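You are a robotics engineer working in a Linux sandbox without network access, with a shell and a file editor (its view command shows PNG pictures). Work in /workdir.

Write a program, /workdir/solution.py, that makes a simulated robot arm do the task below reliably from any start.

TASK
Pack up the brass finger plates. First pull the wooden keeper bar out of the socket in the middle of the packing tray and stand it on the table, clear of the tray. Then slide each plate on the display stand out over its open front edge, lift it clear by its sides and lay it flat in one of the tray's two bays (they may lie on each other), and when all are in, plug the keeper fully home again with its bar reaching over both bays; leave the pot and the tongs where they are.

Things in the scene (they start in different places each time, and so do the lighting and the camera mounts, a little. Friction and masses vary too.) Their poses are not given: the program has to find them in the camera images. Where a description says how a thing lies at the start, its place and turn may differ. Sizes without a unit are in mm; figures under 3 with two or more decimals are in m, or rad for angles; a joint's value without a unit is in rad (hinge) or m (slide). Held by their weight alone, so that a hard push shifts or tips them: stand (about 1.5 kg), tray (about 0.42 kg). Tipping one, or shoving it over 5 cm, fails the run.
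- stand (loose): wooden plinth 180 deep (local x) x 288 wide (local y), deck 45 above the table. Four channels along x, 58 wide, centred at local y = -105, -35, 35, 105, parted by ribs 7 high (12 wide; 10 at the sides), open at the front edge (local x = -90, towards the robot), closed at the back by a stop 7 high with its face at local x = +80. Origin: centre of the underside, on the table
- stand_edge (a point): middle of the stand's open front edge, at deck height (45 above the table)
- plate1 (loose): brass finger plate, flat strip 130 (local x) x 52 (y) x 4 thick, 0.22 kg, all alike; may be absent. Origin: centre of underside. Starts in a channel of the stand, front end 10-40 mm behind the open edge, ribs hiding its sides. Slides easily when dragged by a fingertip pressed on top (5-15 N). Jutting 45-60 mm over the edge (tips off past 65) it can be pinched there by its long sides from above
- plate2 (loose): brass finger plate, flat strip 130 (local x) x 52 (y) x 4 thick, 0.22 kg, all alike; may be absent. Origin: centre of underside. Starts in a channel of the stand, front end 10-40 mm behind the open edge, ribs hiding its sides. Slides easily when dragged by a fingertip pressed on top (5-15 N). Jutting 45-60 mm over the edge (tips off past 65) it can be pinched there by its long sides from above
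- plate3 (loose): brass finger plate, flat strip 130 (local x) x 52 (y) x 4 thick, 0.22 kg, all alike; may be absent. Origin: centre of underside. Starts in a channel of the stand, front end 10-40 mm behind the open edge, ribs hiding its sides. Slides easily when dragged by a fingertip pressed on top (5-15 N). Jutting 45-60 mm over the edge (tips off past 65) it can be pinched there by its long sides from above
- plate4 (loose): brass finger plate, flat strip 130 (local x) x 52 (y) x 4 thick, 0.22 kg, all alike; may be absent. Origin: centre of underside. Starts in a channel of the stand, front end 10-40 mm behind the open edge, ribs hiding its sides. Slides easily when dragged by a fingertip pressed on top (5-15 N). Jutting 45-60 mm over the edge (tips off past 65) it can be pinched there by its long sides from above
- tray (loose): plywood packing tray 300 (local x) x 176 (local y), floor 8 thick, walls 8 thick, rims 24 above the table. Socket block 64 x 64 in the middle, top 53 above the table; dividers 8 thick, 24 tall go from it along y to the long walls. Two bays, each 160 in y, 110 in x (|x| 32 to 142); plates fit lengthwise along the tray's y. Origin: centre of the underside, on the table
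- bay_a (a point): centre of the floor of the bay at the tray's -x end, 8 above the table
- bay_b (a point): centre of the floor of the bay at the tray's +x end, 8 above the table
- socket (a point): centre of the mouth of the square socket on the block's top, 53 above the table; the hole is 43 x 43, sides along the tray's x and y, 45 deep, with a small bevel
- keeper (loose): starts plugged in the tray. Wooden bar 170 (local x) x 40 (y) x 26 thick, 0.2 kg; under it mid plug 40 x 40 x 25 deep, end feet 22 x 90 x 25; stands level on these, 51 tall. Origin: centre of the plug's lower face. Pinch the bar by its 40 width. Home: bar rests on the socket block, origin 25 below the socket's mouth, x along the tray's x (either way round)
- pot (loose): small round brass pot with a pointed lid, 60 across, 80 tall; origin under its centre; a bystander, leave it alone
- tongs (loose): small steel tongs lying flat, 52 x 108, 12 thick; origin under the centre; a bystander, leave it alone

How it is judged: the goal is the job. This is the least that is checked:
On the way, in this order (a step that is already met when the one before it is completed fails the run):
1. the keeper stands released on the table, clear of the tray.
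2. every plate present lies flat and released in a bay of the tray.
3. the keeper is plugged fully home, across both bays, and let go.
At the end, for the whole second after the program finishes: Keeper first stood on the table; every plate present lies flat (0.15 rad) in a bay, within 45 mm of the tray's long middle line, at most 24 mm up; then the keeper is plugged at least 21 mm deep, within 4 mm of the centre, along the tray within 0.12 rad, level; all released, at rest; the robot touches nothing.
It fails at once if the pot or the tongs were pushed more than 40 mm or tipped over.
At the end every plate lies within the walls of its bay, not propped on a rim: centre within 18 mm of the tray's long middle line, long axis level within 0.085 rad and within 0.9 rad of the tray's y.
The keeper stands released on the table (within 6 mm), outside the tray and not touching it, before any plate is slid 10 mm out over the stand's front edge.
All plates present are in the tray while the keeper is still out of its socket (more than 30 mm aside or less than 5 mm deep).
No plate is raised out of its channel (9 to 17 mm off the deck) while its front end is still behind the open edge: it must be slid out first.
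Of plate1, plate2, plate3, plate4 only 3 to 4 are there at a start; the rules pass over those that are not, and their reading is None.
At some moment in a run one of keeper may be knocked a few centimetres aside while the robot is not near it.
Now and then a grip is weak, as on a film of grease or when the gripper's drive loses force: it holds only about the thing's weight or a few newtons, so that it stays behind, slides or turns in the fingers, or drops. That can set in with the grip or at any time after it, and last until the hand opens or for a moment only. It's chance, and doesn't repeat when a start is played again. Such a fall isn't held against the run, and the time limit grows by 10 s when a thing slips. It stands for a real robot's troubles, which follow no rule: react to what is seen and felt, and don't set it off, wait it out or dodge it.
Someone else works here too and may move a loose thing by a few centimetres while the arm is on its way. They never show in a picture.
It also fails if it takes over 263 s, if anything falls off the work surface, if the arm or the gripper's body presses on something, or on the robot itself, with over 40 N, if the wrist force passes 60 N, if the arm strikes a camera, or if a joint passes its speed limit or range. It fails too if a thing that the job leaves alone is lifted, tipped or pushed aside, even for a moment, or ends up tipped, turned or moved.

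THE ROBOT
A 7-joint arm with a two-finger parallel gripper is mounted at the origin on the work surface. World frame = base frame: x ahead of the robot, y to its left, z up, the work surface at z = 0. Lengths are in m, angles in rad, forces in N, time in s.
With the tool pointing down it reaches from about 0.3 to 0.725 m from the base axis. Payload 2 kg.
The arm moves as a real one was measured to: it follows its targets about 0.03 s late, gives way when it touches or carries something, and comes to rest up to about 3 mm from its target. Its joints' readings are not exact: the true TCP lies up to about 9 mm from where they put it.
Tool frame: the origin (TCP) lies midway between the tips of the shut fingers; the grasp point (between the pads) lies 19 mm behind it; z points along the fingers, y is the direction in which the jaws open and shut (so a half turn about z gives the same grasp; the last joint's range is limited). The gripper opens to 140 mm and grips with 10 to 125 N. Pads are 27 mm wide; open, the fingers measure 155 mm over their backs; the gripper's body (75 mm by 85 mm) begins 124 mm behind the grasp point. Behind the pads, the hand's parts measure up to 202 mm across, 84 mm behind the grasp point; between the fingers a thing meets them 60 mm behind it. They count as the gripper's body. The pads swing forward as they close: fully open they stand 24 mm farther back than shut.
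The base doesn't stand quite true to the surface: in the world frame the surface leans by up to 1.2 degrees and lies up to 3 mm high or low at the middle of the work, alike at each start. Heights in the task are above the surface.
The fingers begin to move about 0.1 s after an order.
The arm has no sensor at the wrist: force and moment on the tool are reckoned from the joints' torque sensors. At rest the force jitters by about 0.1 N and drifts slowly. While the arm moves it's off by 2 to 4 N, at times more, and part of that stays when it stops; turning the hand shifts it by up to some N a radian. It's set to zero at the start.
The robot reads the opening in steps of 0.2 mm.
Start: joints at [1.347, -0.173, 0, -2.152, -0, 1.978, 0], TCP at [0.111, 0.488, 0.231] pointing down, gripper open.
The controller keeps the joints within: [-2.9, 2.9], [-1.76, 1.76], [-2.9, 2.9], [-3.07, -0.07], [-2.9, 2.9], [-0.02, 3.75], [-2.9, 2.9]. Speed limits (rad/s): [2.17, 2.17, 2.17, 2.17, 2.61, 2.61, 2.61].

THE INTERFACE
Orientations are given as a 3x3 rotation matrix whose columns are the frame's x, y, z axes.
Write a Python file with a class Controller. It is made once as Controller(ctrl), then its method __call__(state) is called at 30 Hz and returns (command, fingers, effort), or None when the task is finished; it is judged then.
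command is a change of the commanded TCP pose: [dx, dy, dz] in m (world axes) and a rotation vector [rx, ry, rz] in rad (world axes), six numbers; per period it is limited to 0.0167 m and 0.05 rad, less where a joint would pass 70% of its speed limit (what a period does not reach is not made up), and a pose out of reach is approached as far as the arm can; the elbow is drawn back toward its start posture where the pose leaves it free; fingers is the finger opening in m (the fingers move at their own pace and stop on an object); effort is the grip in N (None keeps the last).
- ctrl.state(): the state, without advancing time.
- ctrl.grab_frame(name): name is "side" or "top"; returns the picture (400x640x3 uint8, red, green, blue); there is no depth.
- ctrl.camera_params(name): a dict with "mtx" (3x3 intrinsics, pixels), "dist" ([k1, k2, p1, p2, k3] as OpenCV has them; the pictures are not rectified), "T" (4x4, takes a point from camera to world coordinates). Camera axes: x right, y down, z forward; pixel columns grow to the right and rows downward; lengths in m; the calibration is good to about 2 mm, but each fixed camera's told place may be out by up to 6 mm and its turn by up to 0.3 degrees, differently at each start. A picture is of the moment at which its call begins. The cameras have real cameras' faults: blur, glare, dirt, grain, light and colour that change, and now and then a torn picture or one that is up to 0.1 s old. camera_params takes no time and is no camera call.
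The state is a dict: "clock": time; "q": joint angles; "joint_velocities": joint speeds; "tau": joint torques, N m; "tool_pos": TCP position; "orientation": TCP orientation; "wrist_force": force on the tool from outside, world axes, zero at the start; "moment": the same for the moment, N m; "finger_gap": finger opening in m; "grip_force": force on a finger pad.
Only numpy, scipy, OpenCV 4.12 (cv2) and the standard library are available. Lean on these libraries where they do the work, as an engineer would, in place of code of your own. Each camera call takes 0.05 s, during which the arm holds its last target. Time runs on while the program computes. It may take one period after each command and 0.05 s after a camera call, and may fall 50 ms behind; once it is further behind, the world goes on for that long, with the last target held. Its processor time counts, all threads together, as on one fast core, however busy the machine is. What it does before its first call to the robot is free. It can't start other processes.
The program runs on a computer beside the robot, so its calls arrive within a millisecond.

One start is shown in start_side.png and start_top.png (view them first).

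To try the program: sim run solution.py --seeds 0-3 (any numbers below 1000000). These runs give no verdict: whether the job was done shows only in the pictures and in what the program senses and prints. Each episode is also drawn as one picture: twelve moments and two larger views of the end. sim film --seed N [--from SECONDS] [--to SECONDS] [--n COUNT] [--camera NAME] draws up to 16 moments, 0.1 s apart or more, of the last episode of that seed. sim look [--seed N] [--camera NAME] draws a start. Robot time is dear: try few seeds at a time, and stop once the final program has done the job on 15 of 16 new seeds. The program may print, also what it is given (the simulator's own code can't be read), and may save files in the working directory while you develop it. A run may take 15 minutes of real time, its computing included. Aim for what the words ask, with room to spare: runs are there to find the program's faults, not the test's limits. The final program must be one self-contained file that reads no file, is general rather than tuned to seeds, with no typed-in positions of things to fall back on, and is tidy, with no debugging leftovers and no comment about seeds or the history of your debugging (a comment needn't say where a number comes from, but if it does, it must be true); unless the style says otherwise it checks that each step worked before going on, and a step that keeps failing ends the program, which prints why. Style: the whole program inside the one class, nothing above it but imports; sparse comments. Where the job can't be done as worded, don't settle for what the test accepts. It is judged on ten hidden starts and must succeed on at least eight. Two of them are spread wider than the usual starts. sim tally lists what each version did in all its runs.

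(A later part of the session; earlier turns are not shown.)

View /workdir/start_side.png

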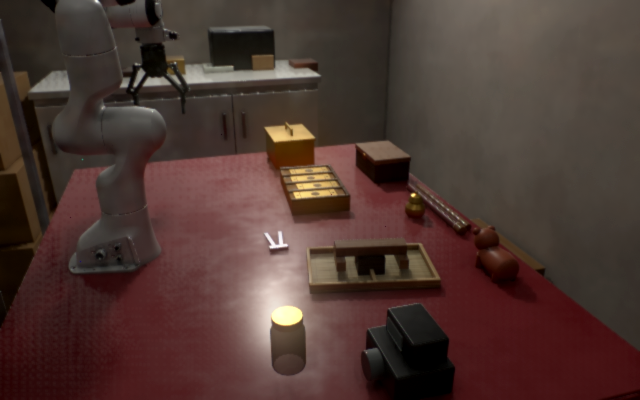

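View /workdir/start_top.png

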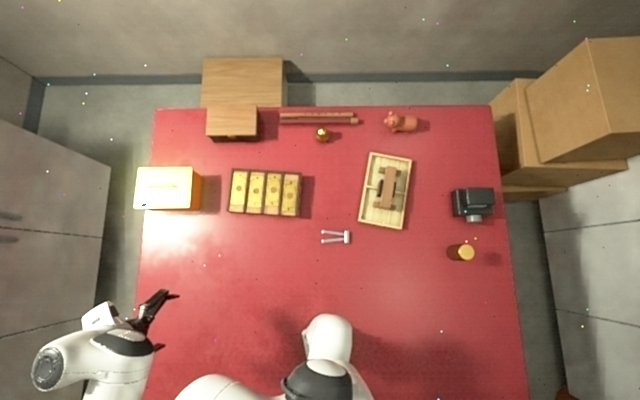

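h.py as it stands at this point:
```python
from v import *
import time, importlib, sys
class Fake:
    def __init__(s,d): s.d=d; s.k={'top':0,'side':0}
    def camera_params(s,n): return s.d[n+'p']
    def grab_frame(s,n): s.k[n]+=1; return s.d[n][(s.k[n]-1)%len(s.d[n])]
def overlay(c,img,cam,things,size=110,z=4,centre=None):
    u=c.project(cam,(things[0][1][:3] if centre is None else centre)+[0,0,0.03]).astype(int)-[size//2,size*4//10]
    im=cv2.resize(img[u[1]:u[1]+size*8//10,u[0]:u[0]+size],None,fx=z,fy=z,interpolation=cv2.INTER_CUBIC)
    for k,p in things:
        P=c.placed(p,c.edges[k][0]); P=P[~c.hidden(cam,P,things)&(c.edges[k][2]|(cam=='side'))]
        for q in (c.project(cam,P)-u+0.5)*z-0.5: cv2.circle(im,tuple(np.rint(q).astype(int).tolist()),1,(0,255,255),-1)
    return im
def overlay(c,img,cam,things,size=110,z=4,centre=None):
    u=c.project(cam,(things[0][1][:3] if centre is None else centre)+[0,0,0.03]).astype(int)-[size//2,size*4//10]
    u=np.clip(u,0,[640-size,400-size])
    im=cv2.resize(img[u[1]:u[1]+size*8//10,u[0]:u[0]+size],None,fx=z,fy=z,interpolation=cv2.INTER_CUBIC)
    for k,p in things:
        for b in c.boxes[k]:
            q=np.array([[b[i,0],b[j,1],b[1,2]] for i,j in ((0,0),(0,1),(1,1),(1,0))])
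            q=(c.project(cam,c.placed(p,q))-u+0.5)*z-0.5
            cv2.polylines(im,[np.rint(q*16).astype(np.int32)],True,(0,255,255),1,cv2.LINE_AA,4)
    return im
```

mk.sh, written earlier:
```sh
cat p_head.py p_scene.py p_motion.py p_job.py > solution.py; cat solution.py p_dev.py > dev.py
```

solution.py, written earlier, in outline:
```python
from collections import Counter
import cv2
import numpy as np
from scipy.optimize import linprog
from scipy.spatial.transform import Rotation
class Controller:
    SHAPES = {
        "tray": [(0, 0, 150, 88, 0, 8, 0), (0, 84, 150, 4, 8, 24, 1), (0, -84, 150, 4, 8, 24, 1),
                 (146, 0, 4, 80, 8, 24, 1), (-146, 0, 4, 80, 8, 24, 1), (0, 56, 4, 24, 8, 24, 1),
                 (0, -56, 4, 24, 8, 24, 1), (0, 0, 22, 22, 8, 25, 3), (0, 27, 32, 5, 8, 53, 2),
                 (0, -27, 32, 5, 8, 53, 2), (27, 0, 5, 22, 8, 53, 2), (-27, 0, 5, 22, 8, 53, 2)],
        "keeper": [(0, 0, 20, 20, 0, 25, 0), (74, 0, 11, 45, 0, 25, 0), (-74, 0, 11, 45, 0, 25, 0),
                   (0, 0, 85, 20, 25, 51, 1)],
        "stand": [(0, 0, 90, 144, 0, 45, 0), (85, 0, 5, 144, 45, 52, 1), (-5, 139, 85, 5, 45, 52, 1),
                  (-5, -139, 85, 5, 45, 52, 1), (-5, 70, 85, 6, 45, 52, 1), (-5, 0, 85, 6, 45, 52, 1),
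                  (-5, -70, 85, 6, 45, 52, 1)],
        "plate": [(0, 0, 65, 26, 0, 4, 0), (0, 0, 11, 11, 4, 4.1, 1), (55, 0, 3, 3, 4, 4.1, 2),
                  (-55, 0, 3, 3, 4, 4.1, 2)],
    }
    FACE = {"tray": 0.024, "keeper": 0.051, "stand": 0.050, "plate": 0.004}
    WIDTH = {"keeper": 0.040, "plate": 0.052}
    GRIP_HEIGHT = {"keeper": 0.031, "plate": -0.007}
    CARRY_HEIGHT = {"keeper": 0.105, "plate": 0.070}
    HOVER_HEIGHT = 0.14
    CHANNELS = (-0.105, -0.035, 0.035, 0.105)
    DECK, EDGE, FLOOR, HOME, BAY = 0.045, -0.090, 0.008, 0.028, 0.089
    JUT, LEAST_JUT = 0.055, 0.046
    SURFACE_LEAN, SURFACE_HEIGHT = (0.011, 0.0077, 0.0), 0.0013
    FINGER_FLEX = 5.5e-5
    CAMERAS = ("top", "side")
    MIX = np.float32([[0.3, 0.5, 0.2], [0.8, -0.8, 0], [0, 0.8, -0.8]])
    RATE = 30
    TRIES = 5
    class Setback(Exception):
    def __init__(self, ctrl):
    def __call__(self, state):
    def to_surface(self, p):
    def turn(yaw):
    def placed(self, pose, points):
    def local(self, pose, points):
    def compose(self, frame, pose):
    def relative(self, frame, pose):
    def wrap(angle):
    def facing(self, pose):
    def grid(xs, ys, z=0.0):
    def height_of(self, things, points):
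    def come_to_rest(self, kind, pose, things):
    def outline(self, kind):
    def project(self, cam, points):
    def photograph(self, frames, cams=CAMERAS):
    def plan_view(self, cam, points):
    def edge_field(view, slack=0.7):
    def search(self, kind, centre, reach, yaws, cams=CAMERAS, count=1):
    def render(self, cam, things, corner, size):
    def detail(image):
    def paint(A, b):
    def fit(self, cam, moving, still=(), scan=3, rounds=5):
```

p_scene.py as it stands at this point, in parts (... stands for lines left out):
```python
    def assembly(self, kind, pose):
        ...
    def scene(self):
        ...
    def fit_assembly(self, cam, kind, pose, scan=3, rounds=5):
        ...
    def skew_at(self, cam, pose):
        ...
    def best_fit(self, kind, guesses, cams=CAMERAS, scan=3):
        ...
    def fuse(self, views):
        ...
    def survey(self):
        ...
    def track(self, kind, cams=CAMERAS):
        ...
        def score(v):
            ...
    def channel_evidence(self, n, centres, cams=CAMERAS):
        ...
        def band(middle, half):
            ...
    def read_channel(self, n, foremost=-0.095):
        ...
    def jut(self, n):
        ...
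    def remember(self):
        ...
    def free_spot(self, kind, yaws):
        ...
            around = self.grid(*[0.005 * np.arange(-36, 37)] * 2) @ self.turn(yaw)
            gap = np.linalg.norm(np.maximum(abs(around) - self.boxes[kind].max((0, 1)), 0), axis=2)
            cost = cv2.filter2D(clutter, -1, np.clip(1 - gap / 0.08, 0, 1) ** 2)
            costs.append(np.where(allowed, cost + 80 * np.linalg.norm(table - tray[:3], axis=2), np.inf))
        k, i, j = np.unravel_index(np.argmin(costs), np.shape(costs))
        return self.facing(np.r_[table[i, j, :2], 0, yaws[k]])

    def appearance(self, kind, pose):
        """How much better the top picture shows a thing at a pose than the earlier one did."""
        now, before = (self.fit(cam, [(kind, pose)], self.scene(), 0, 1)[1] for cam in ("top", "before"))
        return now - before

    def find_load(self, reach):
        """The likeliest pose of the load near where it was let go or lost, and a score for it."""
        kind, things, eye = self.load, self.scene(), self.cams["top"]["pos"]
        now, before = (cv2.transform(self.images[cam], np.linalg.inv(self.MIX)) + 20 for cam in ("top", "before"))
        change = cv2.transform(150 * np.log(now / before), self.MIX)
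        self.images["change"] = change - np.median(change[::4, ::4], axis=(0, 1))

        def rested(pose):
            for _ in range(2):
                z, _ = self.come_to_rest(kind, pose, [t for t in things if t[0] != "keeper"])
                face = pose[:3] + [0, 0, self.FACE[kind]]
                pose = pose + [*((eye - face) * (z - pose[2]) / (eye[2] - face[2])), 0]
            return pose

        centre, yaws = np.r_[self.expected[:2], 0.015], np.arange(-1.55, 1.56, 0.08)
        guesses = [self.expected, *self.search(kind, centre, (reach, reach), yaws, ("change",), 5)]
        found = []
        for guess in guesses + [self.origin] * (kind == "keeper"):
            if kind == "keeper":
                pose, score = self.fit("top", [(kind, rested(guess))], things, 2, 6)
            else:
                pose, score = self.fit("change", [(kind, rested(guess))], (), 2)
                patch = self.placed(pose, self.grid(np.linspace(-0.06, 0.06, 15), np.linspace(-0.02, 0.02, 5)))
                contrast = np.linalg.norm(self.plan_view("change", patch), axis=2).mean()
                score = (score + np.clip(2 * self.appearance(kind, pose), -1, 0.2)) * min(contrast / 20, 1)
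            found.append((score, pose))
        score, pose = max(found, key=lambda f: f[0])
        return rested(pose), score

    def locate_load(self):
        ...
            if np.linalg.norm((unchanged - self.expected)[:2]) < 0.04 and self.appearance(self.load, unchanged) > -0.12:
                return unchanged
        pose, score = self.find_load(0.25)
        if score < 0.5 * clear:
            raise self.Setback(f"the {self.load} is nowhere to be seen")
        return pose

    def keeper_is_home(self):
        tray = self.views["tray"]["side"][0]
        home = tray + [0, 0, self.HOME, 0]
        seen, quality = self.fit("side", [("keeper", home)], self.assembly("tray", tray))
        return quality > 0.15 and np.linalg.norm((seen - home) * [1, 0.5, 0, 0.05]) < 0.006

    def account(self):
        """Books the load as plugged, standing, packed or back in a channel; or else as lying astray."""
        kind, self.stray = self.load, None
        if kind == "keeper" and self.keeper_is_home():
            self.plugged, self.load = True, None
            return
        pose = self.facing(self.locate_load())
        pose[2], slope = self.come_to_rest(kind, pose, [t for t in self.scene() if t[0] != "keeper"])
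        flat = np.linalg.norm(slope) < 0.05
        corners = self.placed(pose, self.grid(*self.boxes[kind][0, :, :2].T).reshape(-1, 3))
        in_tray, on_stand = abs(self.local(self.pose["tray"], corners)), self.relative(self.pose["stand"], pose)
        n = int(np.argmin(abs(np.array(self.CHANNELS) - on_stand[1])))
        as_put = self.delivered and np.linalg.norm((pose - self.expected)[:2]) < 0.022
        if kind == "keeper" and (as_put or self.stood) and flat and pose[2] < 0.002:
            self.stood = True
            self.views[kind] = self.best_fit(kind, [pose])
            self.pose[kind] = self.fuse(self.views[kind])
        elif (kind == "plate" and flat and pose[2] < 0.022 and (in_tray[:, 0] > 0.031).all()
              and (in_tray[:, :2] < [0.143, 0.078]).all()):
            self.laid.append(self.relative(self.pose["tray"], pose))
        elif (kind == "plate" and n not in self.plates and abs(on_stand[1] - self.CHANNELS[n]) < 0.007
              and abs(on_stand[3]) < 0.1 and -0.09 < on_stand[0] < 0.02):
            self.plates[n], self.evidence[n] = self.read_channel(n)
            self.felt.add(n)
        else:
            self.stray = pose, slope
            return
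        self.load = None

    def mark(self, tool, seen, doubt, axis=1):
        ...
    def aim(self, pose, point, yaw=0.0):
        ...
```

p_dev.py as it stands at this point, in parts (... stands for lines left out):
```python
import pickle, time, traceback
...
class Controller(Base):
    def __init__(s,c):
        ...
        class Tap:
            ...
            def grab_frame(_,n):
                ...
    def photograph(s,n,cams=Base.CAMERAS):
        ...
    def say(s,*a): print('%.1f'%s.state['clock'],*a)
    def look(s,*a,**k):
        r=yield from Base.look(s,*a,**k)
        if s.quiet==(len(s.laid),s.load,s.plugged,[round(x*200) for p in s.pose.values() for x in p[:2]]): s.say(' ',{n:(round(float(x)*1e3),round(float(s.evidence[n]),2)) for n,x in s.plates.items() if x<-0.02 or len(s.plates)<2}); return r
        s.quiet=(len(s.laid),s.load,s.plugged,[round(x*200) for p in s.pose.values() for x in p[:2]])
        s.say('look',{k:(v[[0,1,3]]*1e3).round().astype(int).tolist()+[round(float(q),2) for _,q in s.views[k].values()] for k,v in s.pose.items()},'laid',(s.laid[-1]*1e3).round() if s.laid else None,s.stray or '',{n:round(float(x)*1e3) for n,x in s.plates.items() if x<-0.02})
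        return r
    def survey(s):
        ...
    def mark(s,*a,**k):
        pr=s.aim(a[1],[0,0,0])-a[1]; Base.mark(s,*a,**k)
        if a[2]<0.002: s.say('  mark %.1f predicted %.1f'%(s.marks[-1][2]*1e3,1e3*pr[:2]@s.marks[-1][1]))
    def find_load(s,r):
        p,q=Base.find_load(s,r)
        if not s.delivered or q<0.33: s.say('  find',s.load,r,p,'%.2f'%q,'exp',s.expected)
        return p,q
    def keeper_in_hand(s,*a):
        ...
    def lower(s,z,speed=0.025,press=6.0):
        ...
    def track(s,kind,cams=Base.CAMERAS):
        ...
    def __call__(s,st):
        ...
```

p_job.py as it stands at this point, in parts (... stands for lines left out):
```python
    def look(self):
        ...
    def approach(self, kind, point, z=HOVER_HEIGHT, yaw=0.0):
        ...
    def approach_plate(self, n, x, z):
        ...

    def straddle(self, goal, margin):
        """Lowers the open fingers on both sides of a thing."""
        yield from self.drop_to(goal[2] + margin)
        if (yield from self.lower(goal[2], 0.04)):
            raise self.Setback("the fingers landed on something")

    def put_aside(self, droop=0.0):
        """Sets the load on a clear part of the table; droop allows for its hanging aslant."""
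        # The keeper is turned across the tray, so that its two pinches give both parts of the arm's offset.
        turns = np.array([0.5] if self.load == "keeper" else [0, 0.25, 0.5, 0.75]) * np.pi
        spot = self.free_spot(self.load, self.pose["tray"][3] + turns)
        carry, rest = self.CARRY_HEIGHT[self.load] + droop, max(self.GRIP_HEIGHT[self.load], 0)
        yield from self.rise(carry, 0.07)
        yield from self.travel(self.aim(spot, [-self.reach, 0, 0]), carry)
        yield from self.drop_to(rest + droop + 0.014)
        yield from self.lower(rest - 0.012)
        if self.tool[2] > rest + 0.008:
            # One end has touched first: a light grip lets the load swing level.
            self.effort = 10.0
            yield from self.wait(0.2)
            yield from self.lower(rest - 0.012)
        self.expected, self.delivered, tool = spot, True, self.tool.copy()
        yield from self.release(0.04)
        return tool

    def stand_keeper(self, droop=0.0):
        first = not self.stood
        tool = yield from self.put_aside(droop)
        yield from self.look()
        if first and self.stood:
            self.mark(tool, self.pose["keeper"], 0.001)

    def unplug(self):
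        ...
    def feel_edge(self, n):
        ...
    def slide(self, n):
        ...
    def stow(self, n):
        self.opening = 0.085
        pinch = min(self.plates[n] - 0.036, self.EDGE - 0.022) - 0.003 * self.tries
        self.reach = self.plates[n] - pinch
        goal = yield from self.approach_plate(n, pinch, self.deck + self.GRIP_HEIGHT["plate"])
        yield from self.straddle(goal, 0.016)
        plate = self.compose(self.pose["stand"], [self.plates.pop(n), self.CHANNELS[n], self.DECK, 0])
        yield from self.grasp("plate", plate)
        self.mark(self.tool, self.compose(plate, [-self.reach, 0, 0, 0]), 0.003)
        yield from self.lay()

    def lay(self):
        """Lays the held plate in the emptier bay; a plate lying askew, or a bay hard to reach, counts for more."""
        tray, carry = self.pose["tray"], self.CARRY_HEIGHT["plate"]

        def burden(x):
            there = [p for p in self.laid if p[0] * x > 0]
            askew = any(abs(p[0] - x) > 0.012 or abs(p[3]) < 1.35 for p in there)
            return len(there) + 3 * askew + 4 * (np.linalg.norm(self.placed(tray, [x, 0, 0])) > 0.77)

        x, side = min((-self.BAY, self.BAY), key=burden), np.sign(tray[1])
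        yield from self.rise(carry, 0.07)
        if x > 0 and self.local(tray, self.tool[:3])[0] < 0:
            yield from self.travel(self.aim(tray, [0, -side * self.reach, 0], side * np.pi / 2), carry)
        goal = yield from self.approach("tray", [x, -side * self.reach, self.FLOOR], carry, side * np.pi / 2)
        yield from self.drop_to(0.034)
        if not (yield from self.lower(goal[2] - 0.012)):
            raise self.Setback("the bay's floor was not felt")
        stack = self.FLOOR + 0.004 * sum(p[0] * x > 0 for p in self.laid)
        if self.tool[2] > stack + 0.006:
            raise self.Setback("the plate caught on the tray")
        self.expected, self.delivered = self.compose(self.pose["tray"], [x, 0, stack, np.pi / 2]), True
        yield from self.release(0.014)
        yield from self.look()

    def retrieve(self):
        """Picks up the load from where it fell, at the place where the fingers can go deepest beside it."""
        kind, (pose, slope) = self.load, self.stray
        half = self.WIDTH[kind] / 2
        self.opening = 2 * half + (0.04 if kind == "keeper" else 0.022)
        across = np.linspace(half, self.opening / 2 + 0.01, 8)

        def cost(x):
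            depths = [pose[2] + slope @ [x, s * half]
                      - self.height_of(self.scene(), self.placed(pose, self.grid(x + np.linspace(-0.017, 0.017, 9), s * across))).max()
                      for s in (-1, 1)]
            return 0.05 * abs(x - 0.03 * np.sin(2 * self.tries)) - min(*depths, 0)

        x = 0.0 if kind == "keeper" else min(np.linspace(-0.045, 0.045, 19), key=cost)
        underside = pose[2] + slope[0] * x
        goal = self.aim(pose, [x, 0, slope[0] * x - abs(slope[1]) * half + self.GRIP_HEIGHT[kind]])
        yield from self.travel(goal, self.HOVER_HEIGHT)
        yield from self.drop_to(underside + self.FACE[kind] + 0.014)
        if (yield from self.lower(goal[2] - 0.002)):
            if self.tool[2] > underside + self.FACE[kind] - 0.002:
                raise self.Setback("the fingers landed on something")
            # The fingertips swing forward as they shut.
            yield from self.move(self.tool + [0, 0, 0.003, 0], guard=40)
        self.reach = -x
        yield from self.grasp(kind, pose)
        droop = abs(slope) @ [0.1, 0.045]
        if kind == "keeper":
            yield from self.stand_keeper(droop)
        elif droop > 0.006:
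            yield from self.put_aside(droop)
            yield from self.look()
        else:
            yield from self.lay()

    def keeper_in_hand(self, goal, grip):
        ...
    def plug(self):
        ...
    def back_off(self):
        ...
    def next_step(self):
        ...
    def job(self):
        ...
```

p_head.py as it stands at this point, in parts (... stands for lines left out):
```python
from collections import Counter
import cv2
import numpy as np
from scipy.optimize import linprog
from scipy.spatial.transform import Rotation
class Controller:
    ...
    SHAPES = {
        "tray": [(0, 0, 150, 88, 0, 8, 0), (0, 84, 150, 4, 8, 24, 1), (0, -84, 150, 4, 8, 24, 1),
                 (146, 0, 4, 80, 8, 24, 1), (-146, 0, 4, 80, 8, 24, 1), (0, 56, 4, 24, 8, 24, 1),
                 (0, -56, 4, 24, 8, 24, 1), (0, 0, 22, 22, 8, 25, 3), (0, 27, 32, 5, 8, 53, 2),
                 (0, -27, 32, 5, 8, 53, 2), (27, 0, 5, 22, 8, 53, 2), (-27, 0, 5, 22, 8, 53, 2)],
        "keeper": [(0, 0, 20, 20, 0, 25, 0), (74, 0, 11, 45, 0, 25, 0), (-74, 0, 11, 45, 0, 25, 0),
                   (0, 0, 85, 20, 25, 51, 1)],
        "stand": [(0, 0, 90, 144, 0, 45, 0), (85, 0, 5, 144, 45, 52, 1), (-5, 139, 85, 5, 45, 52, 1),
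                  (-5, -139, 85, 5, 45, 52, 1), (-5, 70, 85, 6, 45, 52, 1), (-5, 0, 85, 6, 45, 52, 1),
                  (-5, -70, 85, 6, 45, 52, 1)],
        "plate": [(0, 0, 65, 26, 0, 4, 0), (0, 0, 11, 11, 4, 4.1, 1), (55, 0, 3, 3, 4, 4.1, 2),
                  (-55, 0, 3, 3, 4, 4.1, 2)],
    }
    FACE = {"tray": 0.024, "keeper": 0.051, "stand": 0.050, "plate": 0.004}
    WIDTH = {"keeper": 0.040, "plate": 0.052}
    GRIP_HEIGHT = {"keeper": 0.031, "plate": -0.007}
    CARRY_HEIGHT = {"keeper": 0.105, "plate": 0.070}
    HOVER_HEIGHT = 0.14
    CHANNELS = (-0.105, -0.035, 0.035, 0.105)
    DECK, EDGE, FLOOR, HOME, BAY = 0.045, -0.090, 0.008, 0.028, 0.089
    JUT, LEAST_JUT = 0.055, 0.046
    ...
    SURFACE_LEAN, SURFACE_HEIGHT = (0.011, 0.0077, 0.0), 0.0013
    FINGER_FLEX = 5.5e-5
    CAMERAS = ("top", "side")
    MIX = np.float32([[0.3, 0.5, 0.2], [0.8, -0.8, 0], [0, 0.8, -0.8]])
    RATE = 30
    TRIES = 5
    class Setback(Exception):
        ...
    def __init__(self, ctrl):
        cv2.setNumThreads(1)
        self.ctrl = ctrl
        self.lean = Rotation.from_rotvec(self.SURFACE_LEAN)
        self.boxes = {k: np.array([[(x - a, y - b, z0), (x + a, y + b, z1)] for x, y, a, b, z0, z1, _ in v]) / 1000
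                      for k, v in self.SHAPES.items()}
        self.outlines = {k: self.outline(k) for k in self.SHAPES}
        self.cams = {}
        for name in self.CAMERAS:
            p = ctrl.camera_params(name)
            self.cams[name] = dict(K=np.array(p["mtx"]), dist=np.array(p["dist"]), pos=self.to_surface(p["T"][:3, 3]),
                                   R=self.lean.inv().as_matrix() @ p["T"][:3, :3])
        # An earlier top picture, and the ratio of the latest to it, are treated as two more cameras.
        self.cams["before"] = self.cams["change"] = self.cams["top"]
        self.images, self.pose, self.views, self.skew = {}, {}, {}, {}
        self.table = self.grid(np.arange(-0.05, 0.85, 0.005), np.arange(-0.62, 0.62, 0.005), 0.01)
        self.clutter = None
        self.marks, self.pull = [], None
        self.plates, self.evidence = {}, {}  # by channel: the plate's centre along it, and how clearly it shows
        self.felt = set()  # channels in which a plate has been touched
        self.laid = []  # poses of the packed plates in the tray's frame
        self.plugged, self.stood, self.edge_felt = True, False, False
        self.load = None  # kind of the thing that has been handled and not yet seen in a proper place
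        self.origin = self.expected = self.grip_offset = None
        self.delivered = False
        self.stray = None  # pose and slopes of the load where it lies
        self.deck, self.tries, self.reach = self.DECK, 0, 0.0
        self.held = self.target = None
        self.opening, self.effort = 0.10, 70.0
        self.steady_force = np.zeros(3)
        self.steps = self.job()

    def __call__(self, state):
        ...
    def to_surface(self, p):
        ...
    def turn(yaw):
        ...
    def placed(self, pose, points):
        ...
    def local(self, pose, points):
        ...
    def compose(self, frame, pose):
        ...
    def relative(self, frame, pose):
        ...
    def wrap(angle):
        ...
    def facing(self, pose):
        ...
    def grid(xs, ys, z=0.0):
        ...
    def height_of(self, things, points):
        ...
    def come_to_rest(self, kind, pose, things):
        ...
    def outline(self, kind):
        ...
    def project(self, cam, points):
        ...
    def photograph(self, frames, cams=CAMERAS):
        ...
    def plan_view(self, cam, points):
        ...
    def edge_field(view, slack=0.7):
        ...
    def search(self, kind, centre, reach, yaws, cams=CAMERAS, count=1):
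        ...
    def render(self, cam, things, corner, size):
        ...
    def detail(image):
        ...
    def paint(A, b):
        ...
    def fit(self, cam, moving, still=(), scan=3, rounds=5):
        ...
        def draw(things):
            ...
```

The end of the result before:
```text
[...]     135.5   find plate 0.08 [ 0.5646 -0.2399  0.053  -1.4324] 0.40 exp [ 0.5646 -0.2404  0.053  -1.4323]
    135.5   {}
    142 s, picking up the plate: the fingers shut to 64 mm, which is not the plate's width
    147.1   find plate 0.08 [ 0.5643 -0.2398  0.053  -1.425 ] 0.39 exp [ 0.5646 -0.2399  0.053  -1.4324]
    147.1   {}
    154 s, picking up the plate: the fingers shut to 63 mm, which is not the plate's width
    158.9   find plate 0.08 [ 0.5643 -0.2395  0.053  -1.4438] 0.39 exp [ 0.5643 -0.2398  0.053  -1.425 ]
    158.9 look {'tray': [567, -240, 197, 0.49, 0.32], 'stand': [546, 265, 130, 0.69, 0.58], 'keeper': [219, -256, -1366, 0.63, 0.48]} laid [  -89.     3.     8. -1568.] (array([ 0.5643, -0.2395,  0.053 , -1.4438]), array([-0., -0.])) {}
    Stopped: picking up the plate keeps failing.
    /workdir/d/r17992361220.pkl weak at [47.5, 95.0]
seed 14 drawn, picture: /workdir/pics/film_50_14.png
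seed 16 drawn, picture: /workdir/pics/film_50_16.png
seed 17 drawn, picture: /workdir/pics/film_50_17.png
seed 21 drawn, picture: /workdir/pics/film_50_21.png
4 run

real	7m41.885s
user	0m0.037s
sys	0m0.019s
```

```bash
cd /workdir; cat > e9.py <<'E'
from h import *; from solution import Controller
np.set_printoptions(precision=4,suppress=True,linewidth=200)
L,I=pickle.load(open('d/r17992362964.pkl','rb')); S=[s for s in I if 'top' in s and 135<s['t']<225]; ims=[]
for s in S:
    c=Controller(Fake(s)); c.photograph(1); vars(c).update(s['mem']); ims.append(cv2.resize(s['top'][0][130:290,200:440],None,fx=2.5,fy=2.5,interpolation=cv2.INTER_CUBIC))
    if s is S[0]: before=c.images['top']; continue
    c.images['before']=before; p,q=c.find_load(0.08); print(s['t'],s['mem']['delivered'],c.expected,p,q,c.come_to_rest('plate',p,c.scene()))
cv2.imwrite('o1.png',np.vstack([np.hstack(ims[:3]),np.hstack(ims[3:6])])[...,::-1])
E
python3 e9.py
```

View /workdir/o1.png

```text
153.8833 False [ 0.5492 -0.2454  0.0769 -1.512 ] [ 0.5331 -0.2446  0.053  -1.5533] 0.47559816 (np.float64(0.05299999999999999), array([-0., -0.]))
165.5917 False [ 0.5337 -0.2448  0.053  -1.5624] [ 0.5325 -0.2743  0.053   1.5506] 0.4498037 (np.float64(0.053), array([0., 0.]))
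183.1083 True [ 0.6255 -0.2387  0.008   1.624 ] [ 0.6223 -0.2065  0.0171 -1.5734] 0.51463276 (np.float64(0.017142857142857144), array([-0.1451, -0.    ]))
202.5167 True [ 0.545 -0.045  0.     0.055] [ 0.5495 -0.0416  0.      0.077 ] 0.8713157 (np.float64(-0.0), array([0., 0.]))
221.5917 True [ 0.6253 -0.2385  0.008   1.6244] [ 0.6246 -0.2355  0.008   1.6227] 0.7007969 (np.float64(0.008), array([0., 0.]))
```

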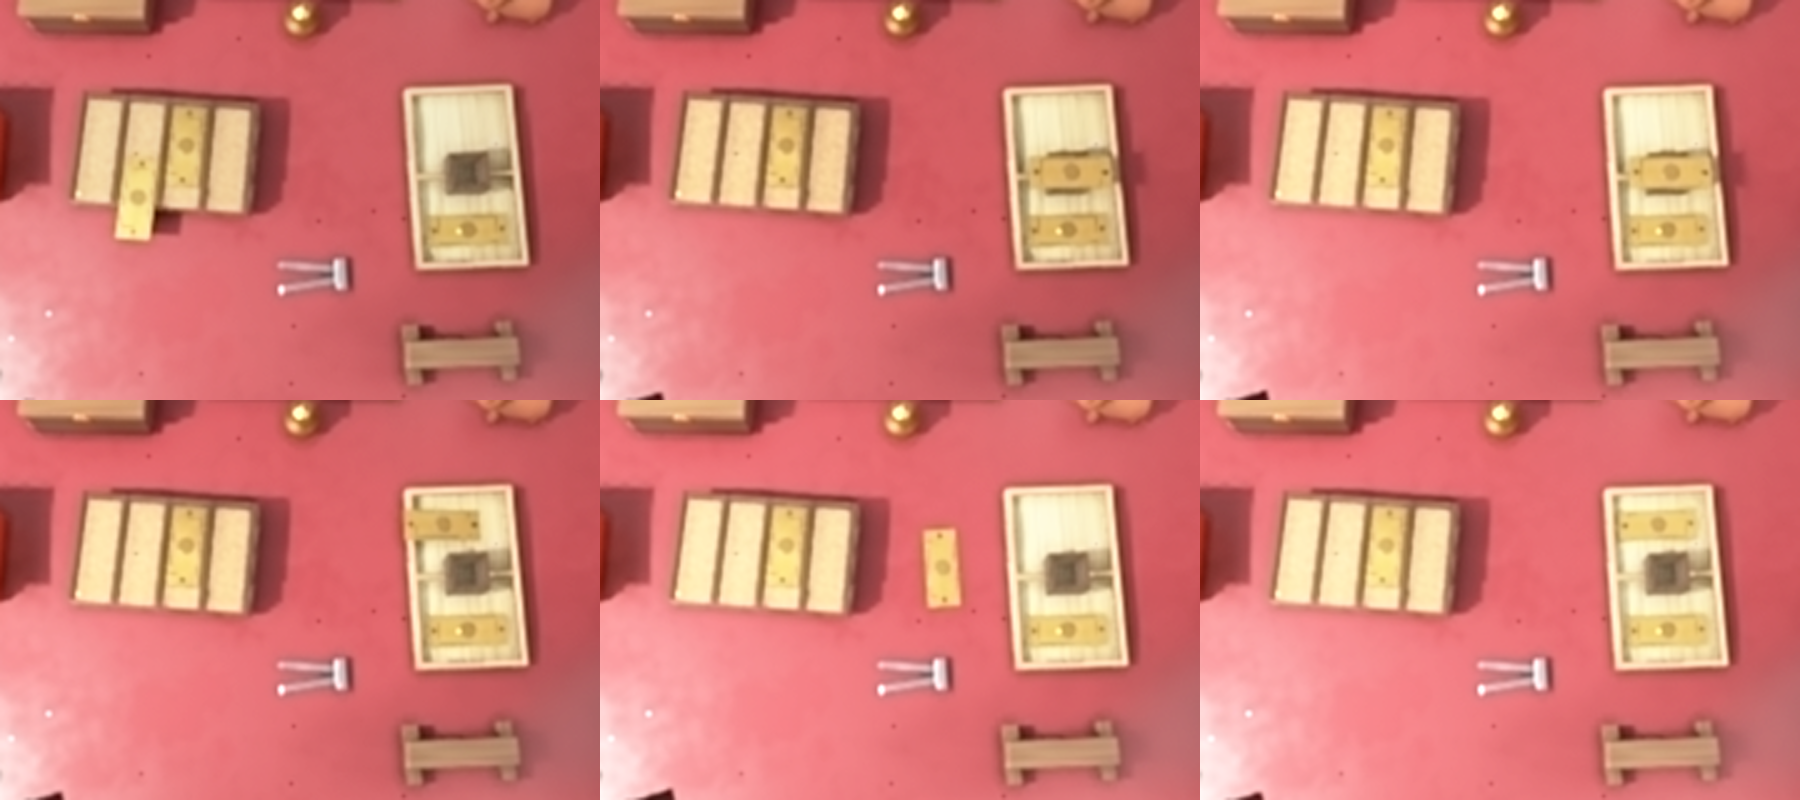

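```bash
cd /workdir; python3 - <<'E'
s=open('p_scene.py').read()
a=s.index("    def appearance"); b=s.index("    def find_load")
s=s[:a]+'''    def appearance(self, kind, pose):
        """How well the latest and the earlier top picture show a thing at a pose."""
        return [self.fit(cam, [(kind, pose)], self.scene(), 0, 1)[1] for cam in ("top", "before")]

'''+s[b:]
a=s.index("        centre, yaws ="); b=s.index("    def keeper_is_home")
s=s[:a]+'''        def judged(guess):
            if kind == "keeper":
                return self.fit("top", [(kind, rested(guess))], things, 2, 6)
            pose, clarity = self.fit("change", [(kind, rested(guess))], (), 2)
            patch = self.placed(pose, self.grid(np.linspace(-0.06, 0.06, 15), np.linspace(-0.02, 0.02, 5)))
            contrast = np.linalg.norm(self.plan_view("change", patch), axis=2).mean()
            shown, shown_before = self.appearance(kind, pose)
            return pose, (clarity + np.clip(2 * (shown - shown_before), -1, 0.2) + max(shown, 0)) * min(contrast / 20, 1)

        centre, yaws = np.r_[self.expected[:2], 0.015], np.arange(-1.55, 1.56, 0.08)
        guesses = [self.expected, *self.search(kind, centre, (reach, reach), yaws, ("change",), 5)]
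        best = max(map(judged, guesses + [self.origin] * (kind == "keeper")), key=lambda f: f[1])
        if not self.delivered:
            along = [judged(self.compose(best[0], [x, 0, 0, 0])) for x in (-0.032, -0.016, 0.016, 0.032)]
            best = max(best, *along, key=lambda f: f[1])
        return rested(best[0]), best[1]

    def locate_load(self):
        clear = 0.2 if self.load == "keeper" else 0.4
        pose, score = self.find_load(0.08 if self.delivered else 0.2)
        if score > clear:
            return pose
        if self.delivered:
            return self.expected
        # A plate that stayed where it was, or fell squarely on another, hardly changes the picture.
        for place in (self.origin, *(p for kind, p in self.assembly("tray", self.pose["tray"]) if kind == self.load)):
            shown, shown_before = self.appearance(self.load, place)
            if np.linalg.norm((place - self.expected)[:2]) < 0.04 and shown > shown_before - 0.12:
                return place
        if score < 0.5 * clear:
            raise self.Setback(f"the {self.load} is nowhere to be seen")
        return pose

'''+s[b:]
s=s.replace('''        as_put = self.delivered and np.linalg.norm((pose - self.expected)[:2]) < 0.022
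        if kind == "keeper" and (as_put or self.stood) and flat and pose[2] < 0.002:
            self.stood = True
''','''        around = self.placed(pose, self.grid(np.linspace(-0.105, 0.105, 22), np.linspace(-0.065, 0.065, 14)))
        if kind == "keeper" and not self.height_of(self.scene(), around).any():
''')
open('p_scene.py','w').write(s)

s=open('p_job.py').read()
s=s.replace('''        yield from self.drop_to(rest + droop + 0.014)
        yield from self.lower(rest - 0.012)
        if self.tool[2] > rest + 0.008:
            # One end has touched first: a light grip lets the load swing level.
            self.effort = 10.0
            yield from self.wait(0.2)
            yield from self.lower(rest - 0.012)
''','''        yield from self.drop_to(rest + droop + 0.014)
        yield from self.touch_down(rest, droop)
''')
s=s.replace('''    def put_aside(''','''    def touch_down(self, z, droop):
        """Lowers the load until it rests; one that hangs aslant is let swing level in a light grip."""
        if not (yield from self.lower(z - 0.014)):
            raise self.Setback(f"nothing was felt under the {self.load}")
        if droop > 0.003 and self.tool[2] > z + 0.003:
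            self.effort = 10.0
            yield from self.wait(0.2)
            yield from self.lower(z - 0.014)

    def put_aside(''')
s=s.replace('''        first = not self.stood
''','').replace('''        if first and self.stood:
''','''        if not self.load and np.linalg.norm((self.pose["keeper"] - self.expected)[:2]) < 0.022:
''').replace('if not self.load and np.linalg.norm((self.pose["keeper"]','if "keeper" in self.pose and np.linalg.norm((self.pose["keeper"]')
s=s.replace("def lay(self):","def lay(self, droop=0.0):").replace('tray, carry = self.pose["tray"], self.CARRY_HEIGHT["plate"]','tray, carry = self.pose["tray"], self.CARRY_HEIGHT["plate"] + droop')
s=s.replace('''        yield from self.drop_to(0.034)
        if not (yield from self.lower(goal[2] - 0.012)):
            raise self.Setback("the bay's floor was not felt")
        stack = self.FLOOR + 0.004 * sum(p[0] * x > 0 for p in self.laid)
''','''        stack = self.FLOOR + 0.004 * sum(p[0] * x > 0 for p in self.laid)
        yield from self.drop_to(0.034 + droop)
        yield from self.touch_down(self.FLOOR, droop)
''')
a=s.index("        across = np.linspace"); b=s.index("        yield from self.travel(goal, self.HOVER_HEIGHT)")
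s=s[:a]+'''        across = np.linspace(half, self.opening / 2 + 0.01, 8)

        def room(x):
            """For each finger: how far it can go below the load's edge."""
            return [pose[2] + slope @ [x, side * half] - self.height_of(self.scene(), self.placed(
                pose, self.grid(x + np.linspace(-0.017, 0.017, 9), side * across))).max() for side in (-1, 1)]

        x = 0.0 if kind == "keeper" else min(np.linspace(-0.052, 0.052, 27), key=lambda x: (
            0.05 * abs(x - 0.03 * np.sin(2 * self.tries)) - min(*room(x), 0.005)))
        underside = pose[2] + slope[0] * x
        depth = self.GRIP_HEIGHT[kind] if kind == "keeper" else -np.clip(min(room(x)), 0, 0.005) - 0.002
        goal = self.aim(pose, [x, 0, slope[0] * x - abs(slope[1]) * half + depth])
'''+s[b:]
s=s.replace("if (yield from self.lower(goal[2] - 0.002)):","if (yield from self.lower(goal[2] - 0.007 * (underside < 0.02))):")
s=s.replace('''        elif droop > 0.006:''','''        elif droop > 0.022:''').replace('''        else:
            yield from self.lay()''','''        else:
            yield from self.lay(droop)''')
open('p_job.py','w').write(s)
s=open('p_head.py').read()
s=s.replace("self.plugged, self.stood, self.edge_felt = True, False, False","self.plugged, self.edge_felt = True, False")
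open('p_head.py','w').write(s)
s=open('p_dev.py').read()
s=s.replace("s.quiet==(len(s.laid),","not s.load and s.quiet==(len(s.laid),").replace("q<0.33","q<0.4")
open('p_dev.py','w').write(s)
E
sh mk.sh; cat > e9.py <<'E'
from h import *; from solution import Controller
from multiprocessing import Pool
np.set_printoptions(precision=3,suppress=True,linewidth=200)
def f(fn):
    L,I=pickle.load(open(fn,'rb')); S=[s for s in I if 'top' in s]; out=[]
    for s,nx in zip(S,S[1:]+[None]):
        c=Controller(Fake(s)); c.photograph(1); vars(c).update(s['mem'])
        if c.load!='plate': before=c.images['top']; continue
        c.images['before']=before; p,q=c.find_load(0.08 if c.delivered else 0.2)
        stack=c.delivered and c.expected[2]>0.01
        if c.delivered: out.append(((2 if stack else 1),round(float(q),2),round(1e3*float(np.linalg.norm((p-c.expected)[:2]))),None))
        else:
            im=overlay(c,s['top'][0],'top',[('plate',p)],70,3,p[:3]); cv2.putText(im,'%.2f'%q,(2,20),0,0.7,(255,255,255),2); out.append((0,q,0,im))
        if nx and nx['mem']['load']!='plate': before=c.images['top']
    return out
R=sum(Pool(4).map(f,sorted(glob.glob('d/r*.pkl'))+sorted(glob.glob('old/r1799235*.pkl'))),[])
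for k in (1,2): print(k,sorted(r[1:3] for r in R if r[0]==k))
ims=[r[3] for r in R if r[0]==0]
while len(ims)%8: ims.append(ims[0]*0)
cv2.imwrite('o1.png',np.vstack([np.hstack(ims[i:i+8]) for i in range(0,len(ims),8)])[...,::-1])
E
export OMP_NUM_THREADS=1 OPENBLAS_NUM_THREADS=1; python3 e9.py
```

View /workdir/o1.png

```text
1 [(0.49, 41), (0.61, 2), (0.68, 1), (0.68, 1), (0.73, 2), (0.78, 9), (0.8, 1), (0.83, 33), (0.85, 2), (0.85, 3), (1.0, 2), (1.01, 8), (1.02, 3), (1.05, 1), (1.11, 7), (1.11, 12), (1.16, 1), (1.16, 5), (1.17, 2), (1.21, 5), (1.28, 3), (1.34, 7), (1.36, 7), (1.55, 3), (1.55, 6)]
2 [(0.06, 2), (0.06, 52), (0.07, 14), (0.11, 60), (0.12, 4), (0.13, 18), (0.16, 57), (0.19, 2), (0.19, 4), (0.19, 21), (0.21, 7), (0.26, 7), (0.27, 8), (0.3, 1)]
```

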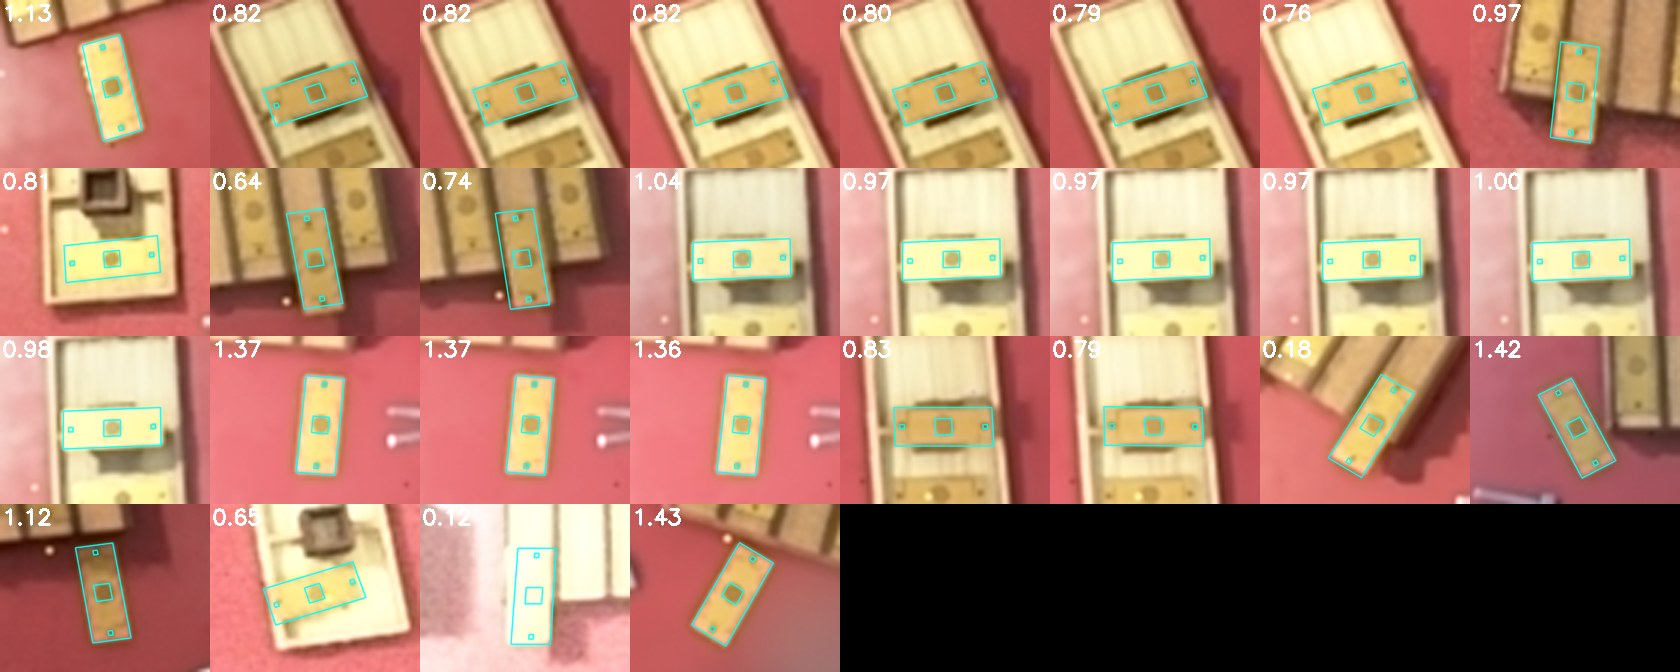

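```bash
cd /workdir; sed -i 's/clear = 0.2 if self.load == "keeper" else 0.4/clear = 0.2 if self.load == "keeper" else 0.6 if self.delivered else 0.4/' p_scene.py; sh mk.sh; mv d/r* old/
(cat dev.py; echo "SALT=1; PLAN=[('keeper',2,(2.3,3.3)),('plate',2,(3.6,5.0))]"; cat p_fault.py) > fault.py
time sim run fault.py --seeds 14,17,21,20
```

```text
seed 14: ran (205.42 s, 17.27 s of it while the program computed)
  peaks (forces smoothed over 0.04 s; joint_speed as a share of its limit): {'wrist_N': 12.1, 'joint_speed': 0.49}; upsets: ['keeper knocked at 20.2 s']
  printed:
    {('keeper', 2): 3.024479077166492, ('plate', 2): 4.663386088282511}
    0.0 survey {'tray': array([0.5642, 0.2505, 0.    , 0.111 ]), 'stand': array([ 0.5578, -0.2459,  0.    ,  0.1456])} {0: (1, 2.1), 1: (5, 2.3), 2: (3, 1.94), 3: (-11, 0.42)}
    20.8   mark -9.8 predicted 0.0
    20.8 look {'tray': [564, 254, 108, 0.52, 0.57], 'stand': [558, -246, 146, 0.68, 0.46], 'keeper': [279, 208, 1679, 0.53, 0.49]} laid None  {}
    27.6   mark -2.8 predicted -0.3
    39.6   {1: (-79, 1.6)}
    57.5 look {'tray': [564, 254, 108, 0.52, 0.54], 'stand': [558, -246, 147, 0.7, 0.45], 'keeper': [279, 208, 1679, 0.53, 0.49]} laid [  -94.     2.     8. -1540.]  {}
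    69.8   {0: (-79, 1.61)}
    80.4 INJECTED DROP plate [0.5661 0.2056 0.0693 1.6805]
    81 s, packing the plate from channel 1: the plate slipped out of the fingers
    85.3   find plate 0.2 [ 0.5589  0.2538  0.053  -1.4914] 1.07 exp [0.552  0.2436 0.0753 1.6788]
    85.3 look {'tray': [564, 254, 111, 0.45, 0.46], 'stand': [558, -246, 146, 0.7, 0.48], 'keeper': [279, 208, 1679, 0.53, 0.49]} laid [  -94.     2.     8. -1540.] (array([0.5589, 0.2538, 0.053 , 1.6502]), array([-0., -0.])) {}
    102.7 look {'tray': [564, 254, 110, 0.54, 0.56], 'stand': [558, -246, 147, 0.7, 0.48], 'keeper': [279, 208, 1678, 0.53, 0.49]} laid [   82.     1.     8. -1544.]  {}
    114.7   {2: (-79, 1.51)}
    132.0   find plate 0.08 [0.4665 0.2403 0.0121 1.7113] 0.26 exp [0.4756 0.2441 0.012  1.6794]
    132.0 look {'tray': [564, 254, 105, 0.53, 0.58], 'stand': [558, -246, 145, 0.72, 0.56], 'keeper': [279, 208, 1679, 0.53, 0.49]} laid [  -89.    -0.    12. -1567.]  {}
    140.8   {}
    151.4 INJECTED DROP keeper [0.5299 0.2389 0.1023 0.2805]
    152 s, plugging the keeper: the keeper slipped out of the fingers
    155.9   find keeper 0.2 [0.5357 0.2587 0.053  0.0785] 0.29 exp [0.5571 0.2439 0.0714 0.1827]
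    155.9 look {'tray': [564, 254, 106, 0.42, 0.46], 'stand': [558, -246, 145, 0.7, 0.56]} laid [  -89.    -0.    12. -1567.] (array([0.5357, 0.2587, 0.053 , 0.0785]), array([0., 0.])) {}
    176.6 look {'tray': [564, 254, 106, 0.55, 0.58], 'stand': [558, -246, 145, 0.71, 0.56], 'keeper': [137, 428, 1651, 0.55, 0.53]} laid [  -89.    -0.    12. -1567.]  {}
    176.6   mark -6.1 predicted 0.5
    189.9   in hand -7.1
    192.2   peck 24.1
    193.2   peck 24.0
    194.2   peck 24.1
    195.3   peck 24.2
    197.3   peck 0.2
    202.5 look {'tray': [564, 254, 115, 0.46, 0.34], 'stand': [558, -246, 145, 0.7, 0.56]} laid [  -89.    -0.    12. -1567.]  {}
    Done: 3 plates packed and the keeper home.
    /workdir/d/r17992367130.pkl weak at [80.5, 151.5]
seed 17: ran (157.85 s, 12.53 s of it while the program computed)
  peaks (forces smoothed over 0.04 s; joint_speed as a share of its limit): {'wrist_N': 12.71, 'joint_speed': 0.51}; upsets: ['keeper knocked at 20.2 s']
  printed:
    {('keeper', 2): 3.1237240582614367, ('plate', 2): 4.469041105731591}
    0.0 survey {'tray': array([ 0.5363, -0.2508,  0.    ,  0.0551]), 'stand': array([ 0.562 ,  0.2472,  0.    , -0.0527])} {0: (-10, 1.86), 1: (12, 1.8), 2: (2, 1.9), 3: (6, 0.48)}
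    22.0   mark -10.2 predicted 0.0
    22.0 look {'tray': [537, -242, 58, 0.56, 0.51], 'stand': [562, 247, -52, 0.65, 0.53], 'keeper': [218, -255, -1517, 0.57, 0.44]} laid None  {}
    29.4   mark 7.7 predicted 1.0
    40.9   {0: (-79, 1.49)}
    57.7 look {'tray': [538, -242, 58, 0.51, 0.5], 'stand': [562, 246, -51, 0.67, 0.57], 'keeper': [218, -255, -1517, 0.56, 0.45]} laid [ -86.    1.    8. 1562.]  {}
    69.8   {2: (-79, 1.65)}
    80.1 INJECTED DROP plate [ 0.5417 -0.215   0.0696 -1.5135]
    80 s, packing the plate from channel 3: the plate slipped out of the fingers
    84.8   find plate 0.2 [ 0.539  -0.2416  0.053  -1.5751] 0.79 exp [ 0.5543 -0.243   0.0776 -1.5125]
    84.8 look {'tray': [538, -241, 57, 0.47, 0.44], 'stand': [562, 246, -51, 0.67, 0.6], 'keeper': [218, -255, -1517, 0.56, 0.43]} laid [ -86.    1.    8. 1562.] (array([ 0.539 , -0.2416,  0.053 , -1.5751]), array([-0., -0.])) {}
    101.2 look {'tray': [538, -241, 57, 0.55, 0.53], 'stand': [562, 245, -51, 0.67, 0.6], 'keeper': [218, -255, -1517, 0.57, 0.45]} laid [   90.     2.     8. -1566.]  {}
    113.4   {1: (-79, 1.42)}
    130.7   find plate 0.08 [ 0.4596 -0.2582  0.0121 -1.5714] 0.15 exp [ 0.4488 -0.2465  0.012   1.6275]
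    130.7 look {'tray': [538, -242, 57, 0.54, 0.55], 'stand': [562, 246, -51, 0.69, 0.63], 'keeper': [218, -255, -1517, 0.56, 0.45]} laid [ -89.    0.   12. 1570.]  {}
    139.5   {}
    150.1 INJECTED DROP keeper [ 0.5197 -0.2522  0.1023 -0.0549]
    150 s, plugging the keeper: the keeper slipped out of the fingers
    154.6 look {'tray': [537, -241, 58, 0.44, 0.28], 'stand': [562, 245, -51, 0.69, 0.63]} laid [ -89.    0.   12. 1570.]  {}
    Done: 3 plates packed and the keeper home.
    /workdir/d/r17992366431.pkl weak at [80.2, 150.2]
seed 21: ran (204.02 s, 20.4 s of it while the program computed)
  peaks (forces smoothed over 0.04 s; joint_speed as a share of its limit): {'wrist_N': 12.41, 'joint_speed': 0.49}; upsets: ['keeper knocked at 34.0 s']
  printed:
    {('keeper', 2): 2.5806705600453794, ('plate', 2): 4.185872625391926}
    0.0 survey {'tray': array([ 0.5683, -0.2441,  0.    ,  0.2057]), 'stand': array([0.5458, 0.2651, 0.    , 0.1305])} {0: (7, 2.04), 1: (3, 0.59), 2: (4, 2.66), 3: (12, 2.31)}
    21.7   mark -7.0 predicted 0.0
    21.7 look {'tray': [568, -241, 207, 0.51, 0.38], 'stand': [546, 265, 130, 0.66, 0.55], 'keeper': [267, -202, -1368, 0.6, 0.49]} laid None  {}
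    21.7   mark -10.4 predicted 0.0
    28.8   mark -4.6 predicted -7.7
    40.7 look {'tray': [568, -241, 207, 0.56, 0.38], 'stand': [546, 265, 129, 0.65, 0.55], 'keeper': [219, -256, -1368, 0.62, 0.47]} laid None  {2: -80}
    58.6 look {'tray': [568, -241, 207, 0.47, 0.36], 'stand': [546, 265, 130, 0.68, 0.56], 'keeper': [219, -256, -1366, 0.63, 0.47]} laid [ -90.    1.    8. 1531.]  {}
    70.8   {3: (-81, 1.55)}
    80.9 INJECTED DROP plate [ 0.5491 -0.2053  0.0693 -1.3378]
    81 s, packing the plate from channel 4: the plate slipped out of the fingers
    85.4   find plate 0.2 [ 0.5646 -0.2369  0.053  -1.4418] 0.77 exp [ 0.5671 -0.2481  0.0756 -1.3539]
    85.4 look {'tray': [569, -241, 207, 0.47, 0.32], 'stand': [546, 265, 129, 0.69, 0.58], 'keeper': [219, -256, -1366, 0.63, 0.48]} laid [ -90.    1.    8. 1531.] (array([ 0.5646, -0.2369,  0.053 , -1.4418]), array([-0., -0.])) {}
    102.5 look {'tray': [568, -241, 208, 0.54, 0.4], 'stand': [546, 265, 129, 0.69, 0.58], 'keeper': [219, -256, -1365, 0.63, 0.48]} laid [   91.    -0.     8. -1559.]  {}
    114.8   {0: (-79, 1.62)}
    131.7   find plate 0.08 [ 0.4776 -0.2534  0.0121  1.7156] 0.23 exp [ 0.4813 -0.2591  0.012   1.7782]
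    131.7 look {'tray': [569, -241, 207, 0.56, 0.39], 'stand': [546, 265, 130, 0.72, 0.59], 'keeper': [219, -256, -1366, 0.63, 0.48]} laid [  -89.     0.    12. -1570.]  {}
    140.5   {}
    150.7 INJECTED DROP keeper [ 0.4216 -0.2548  0.1027 -0.399 ]
    151 s, plugging the keeper: the keeper slipped out of the fingers
    155.2   find keeper 0.2 [ 0.4845 -0.2403  0.0403 -0.2747] 0.40 exp [ 0.4615 -0.2423  0.0718 -0.2101]
    155.2 look {'tray': [568, -241, 207, 0.4, 0.22], 'stand': [546, 265, 131, 0.71, 0.59]} laid [  -89.     0.    12. -1570.] (array([ 0.4845, -0.2403,  0.0403, -0.2747]), array([ 0.1959, -0.    ])) {}
    177.9 look {'tray': [569, -241, 206, 0.56, 0.42], 'stand': [546, 265, 131, 0.71, 0.59], 'keeper': [145, -421, -1362, 0.65, 0.31]} laid [  -89.     0.    12. -1570.]  {}
    177.9   mark -10.7 predicted -11.0
    191.5   in hand 1.7
    195.3   peck 0.2
    200.6 look {'tray': [569, -241, 207, 0.42, 0.23], 'stand': [546, 265, 131, 0.71, 0.59]} laid [  -89.     0.    12. -1570.]  {}
    Done: 3 plates packed and the keeper home.
    /workdir/d/r17992367155.pkl weak at [81.0, 150.8, 171.7]
seed 20: ran (182.05 s, 15.67 s of it while the program computed)
  peaks (forces smoothed over 0.04 s; joint_speed as a share of its limit): {'wrist_N': 12.47, 'joint_speed': 0.5}
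  printed:
    {('keeper', 2): 2.754026191114173, ('plate', 2): 4.677265488913152}
    0.0 survey {'tray': array([ 0.5592,  0.2532,  0.    , -0.2318]), 'stand': array([ 0.5452, -0.2607,  0.    ,  0.1899])} {0: (16, 0.34), 1: (9, 2.49), 2: (-4, 2.66), 3: (-5, 2.74)}
    20.9   mark 0.6 predicted 0.0
    20.9 look {'tray': [560, 252, -233, 0.5, 0.58], 'stand': [545, -261, 190, 0.65, 0.57], 'keeper': [279, 318, 1352, 0.57, 0.57]} laid None  {}
    20.9   mark -1.4 predicted -0.0
    27.7   mark -2.0 predicted 1.2
    39.2   {2: (-78, 2.2)}
    56.3 look {'tray': [560, 252, -236, 0.46, 0.56], 'stand': [545, -261, 191, 0.65, 0.55], 'keeper': [279, 318, 1351, 0.56, 0.57]} laid [  -91.    -0.     8. -1560.]  {}
    68.7 look {'tray': [560, 252, -235, 0.49, 0.61], 'stand': [545, -261, 194, 0.66, 0.57], 'keeper': [279, 317, 1352, 0.56, 0.57]} laid [  -91.    -0.     8. -1560.]  {1: -79}
    79.4 INJECTED DROP plate [0.6391 0.1942 0.0684 1.3369]
    80 s, packing the plate from channel 2: the plate slipped out of the fingers
    84.1   find plate 0.2 [0.6416 0.236  0.008  1.3273] 1.23 exp [0.6495 0.2342 0.0776 1.3324]
    84.1 look {'tray': [561, 252, -236, 0.46, 0.59], 'stand': [545, -261, 192, 0.66, 0.53], 'keeper': [279, 318, 1352, 0.56, 0.57]} laid [  83.    3.    8. 1563.]  {0: -22}
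    96.4   {3: (-79, 2.15)}
    112.8 look {'tray': [560, 252, -236, 0.52, 0.58], 'stand': [545, -261, 193, 0.67, 0.51], 'keeper': [279, 318, 1351, 0.56, 0.57]} laid [  -89.     0.    12. -1569.]  {}
    121.6   {}
    131.8 INJECTED DROP keeper [0.482  0.2703 0.1027 0.2064]
    132 s, plugging the keeper: the keeper slipped out of the fingers
    136.4   find keeper 0.2 [ 0.5069  0.2756  0.0403 -0.0958] 0.25 exp [0.5091 0.2651 0.0717 0.0415]
    136.4 look {'tray': [559, 252, -228, 0.4, 0.35], 'stand': [545, -261, 194, 0.68, 0.51]} laid [  -89.     0.    12. -1569.] (array([ 0.5069,  0.2756,  0.0403, -0.0958]), array([ 0.1959, -0.    ])) {}
    158.0 look {'tray': [560, 252, -237, 0.52, 0.59], 'stand': [545, -261, 194, 0.66, 0.51], 'keeper': [143, 416, 1334, 0.56, 0.58]} laid [  -89.     0.    12. -1569.]  {}
    158.0   mark -2.5 predicted -1.5
    171.2   in hand -2.8
    174.1   peck 0.3
    179.3 look {'tray': [560, 252, -236, 0.4, 0.39], 'stand': [545, -261, 193, 0.67, 0.51]} laid [  -89.     0.    12. -1569.]  {}
    Done: 3 plates packed and the keeper home.
    /workdir/d/r17992366808.pkl weak at [79.5, 131.9]
seed 14 drawn, picture: /workdir/pics/film_54_14.png
seed 17 drawn, picture: /workdir/pics/film_54_17.png
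seed 20 drawn, picture: /workdir/pics/film_54_20.png
seed 21 drawn, picture: /workdir/pics/film_54_21.png
4 run

real	5m15.146s
user	0m0.033s
sys	0m0.014s
```

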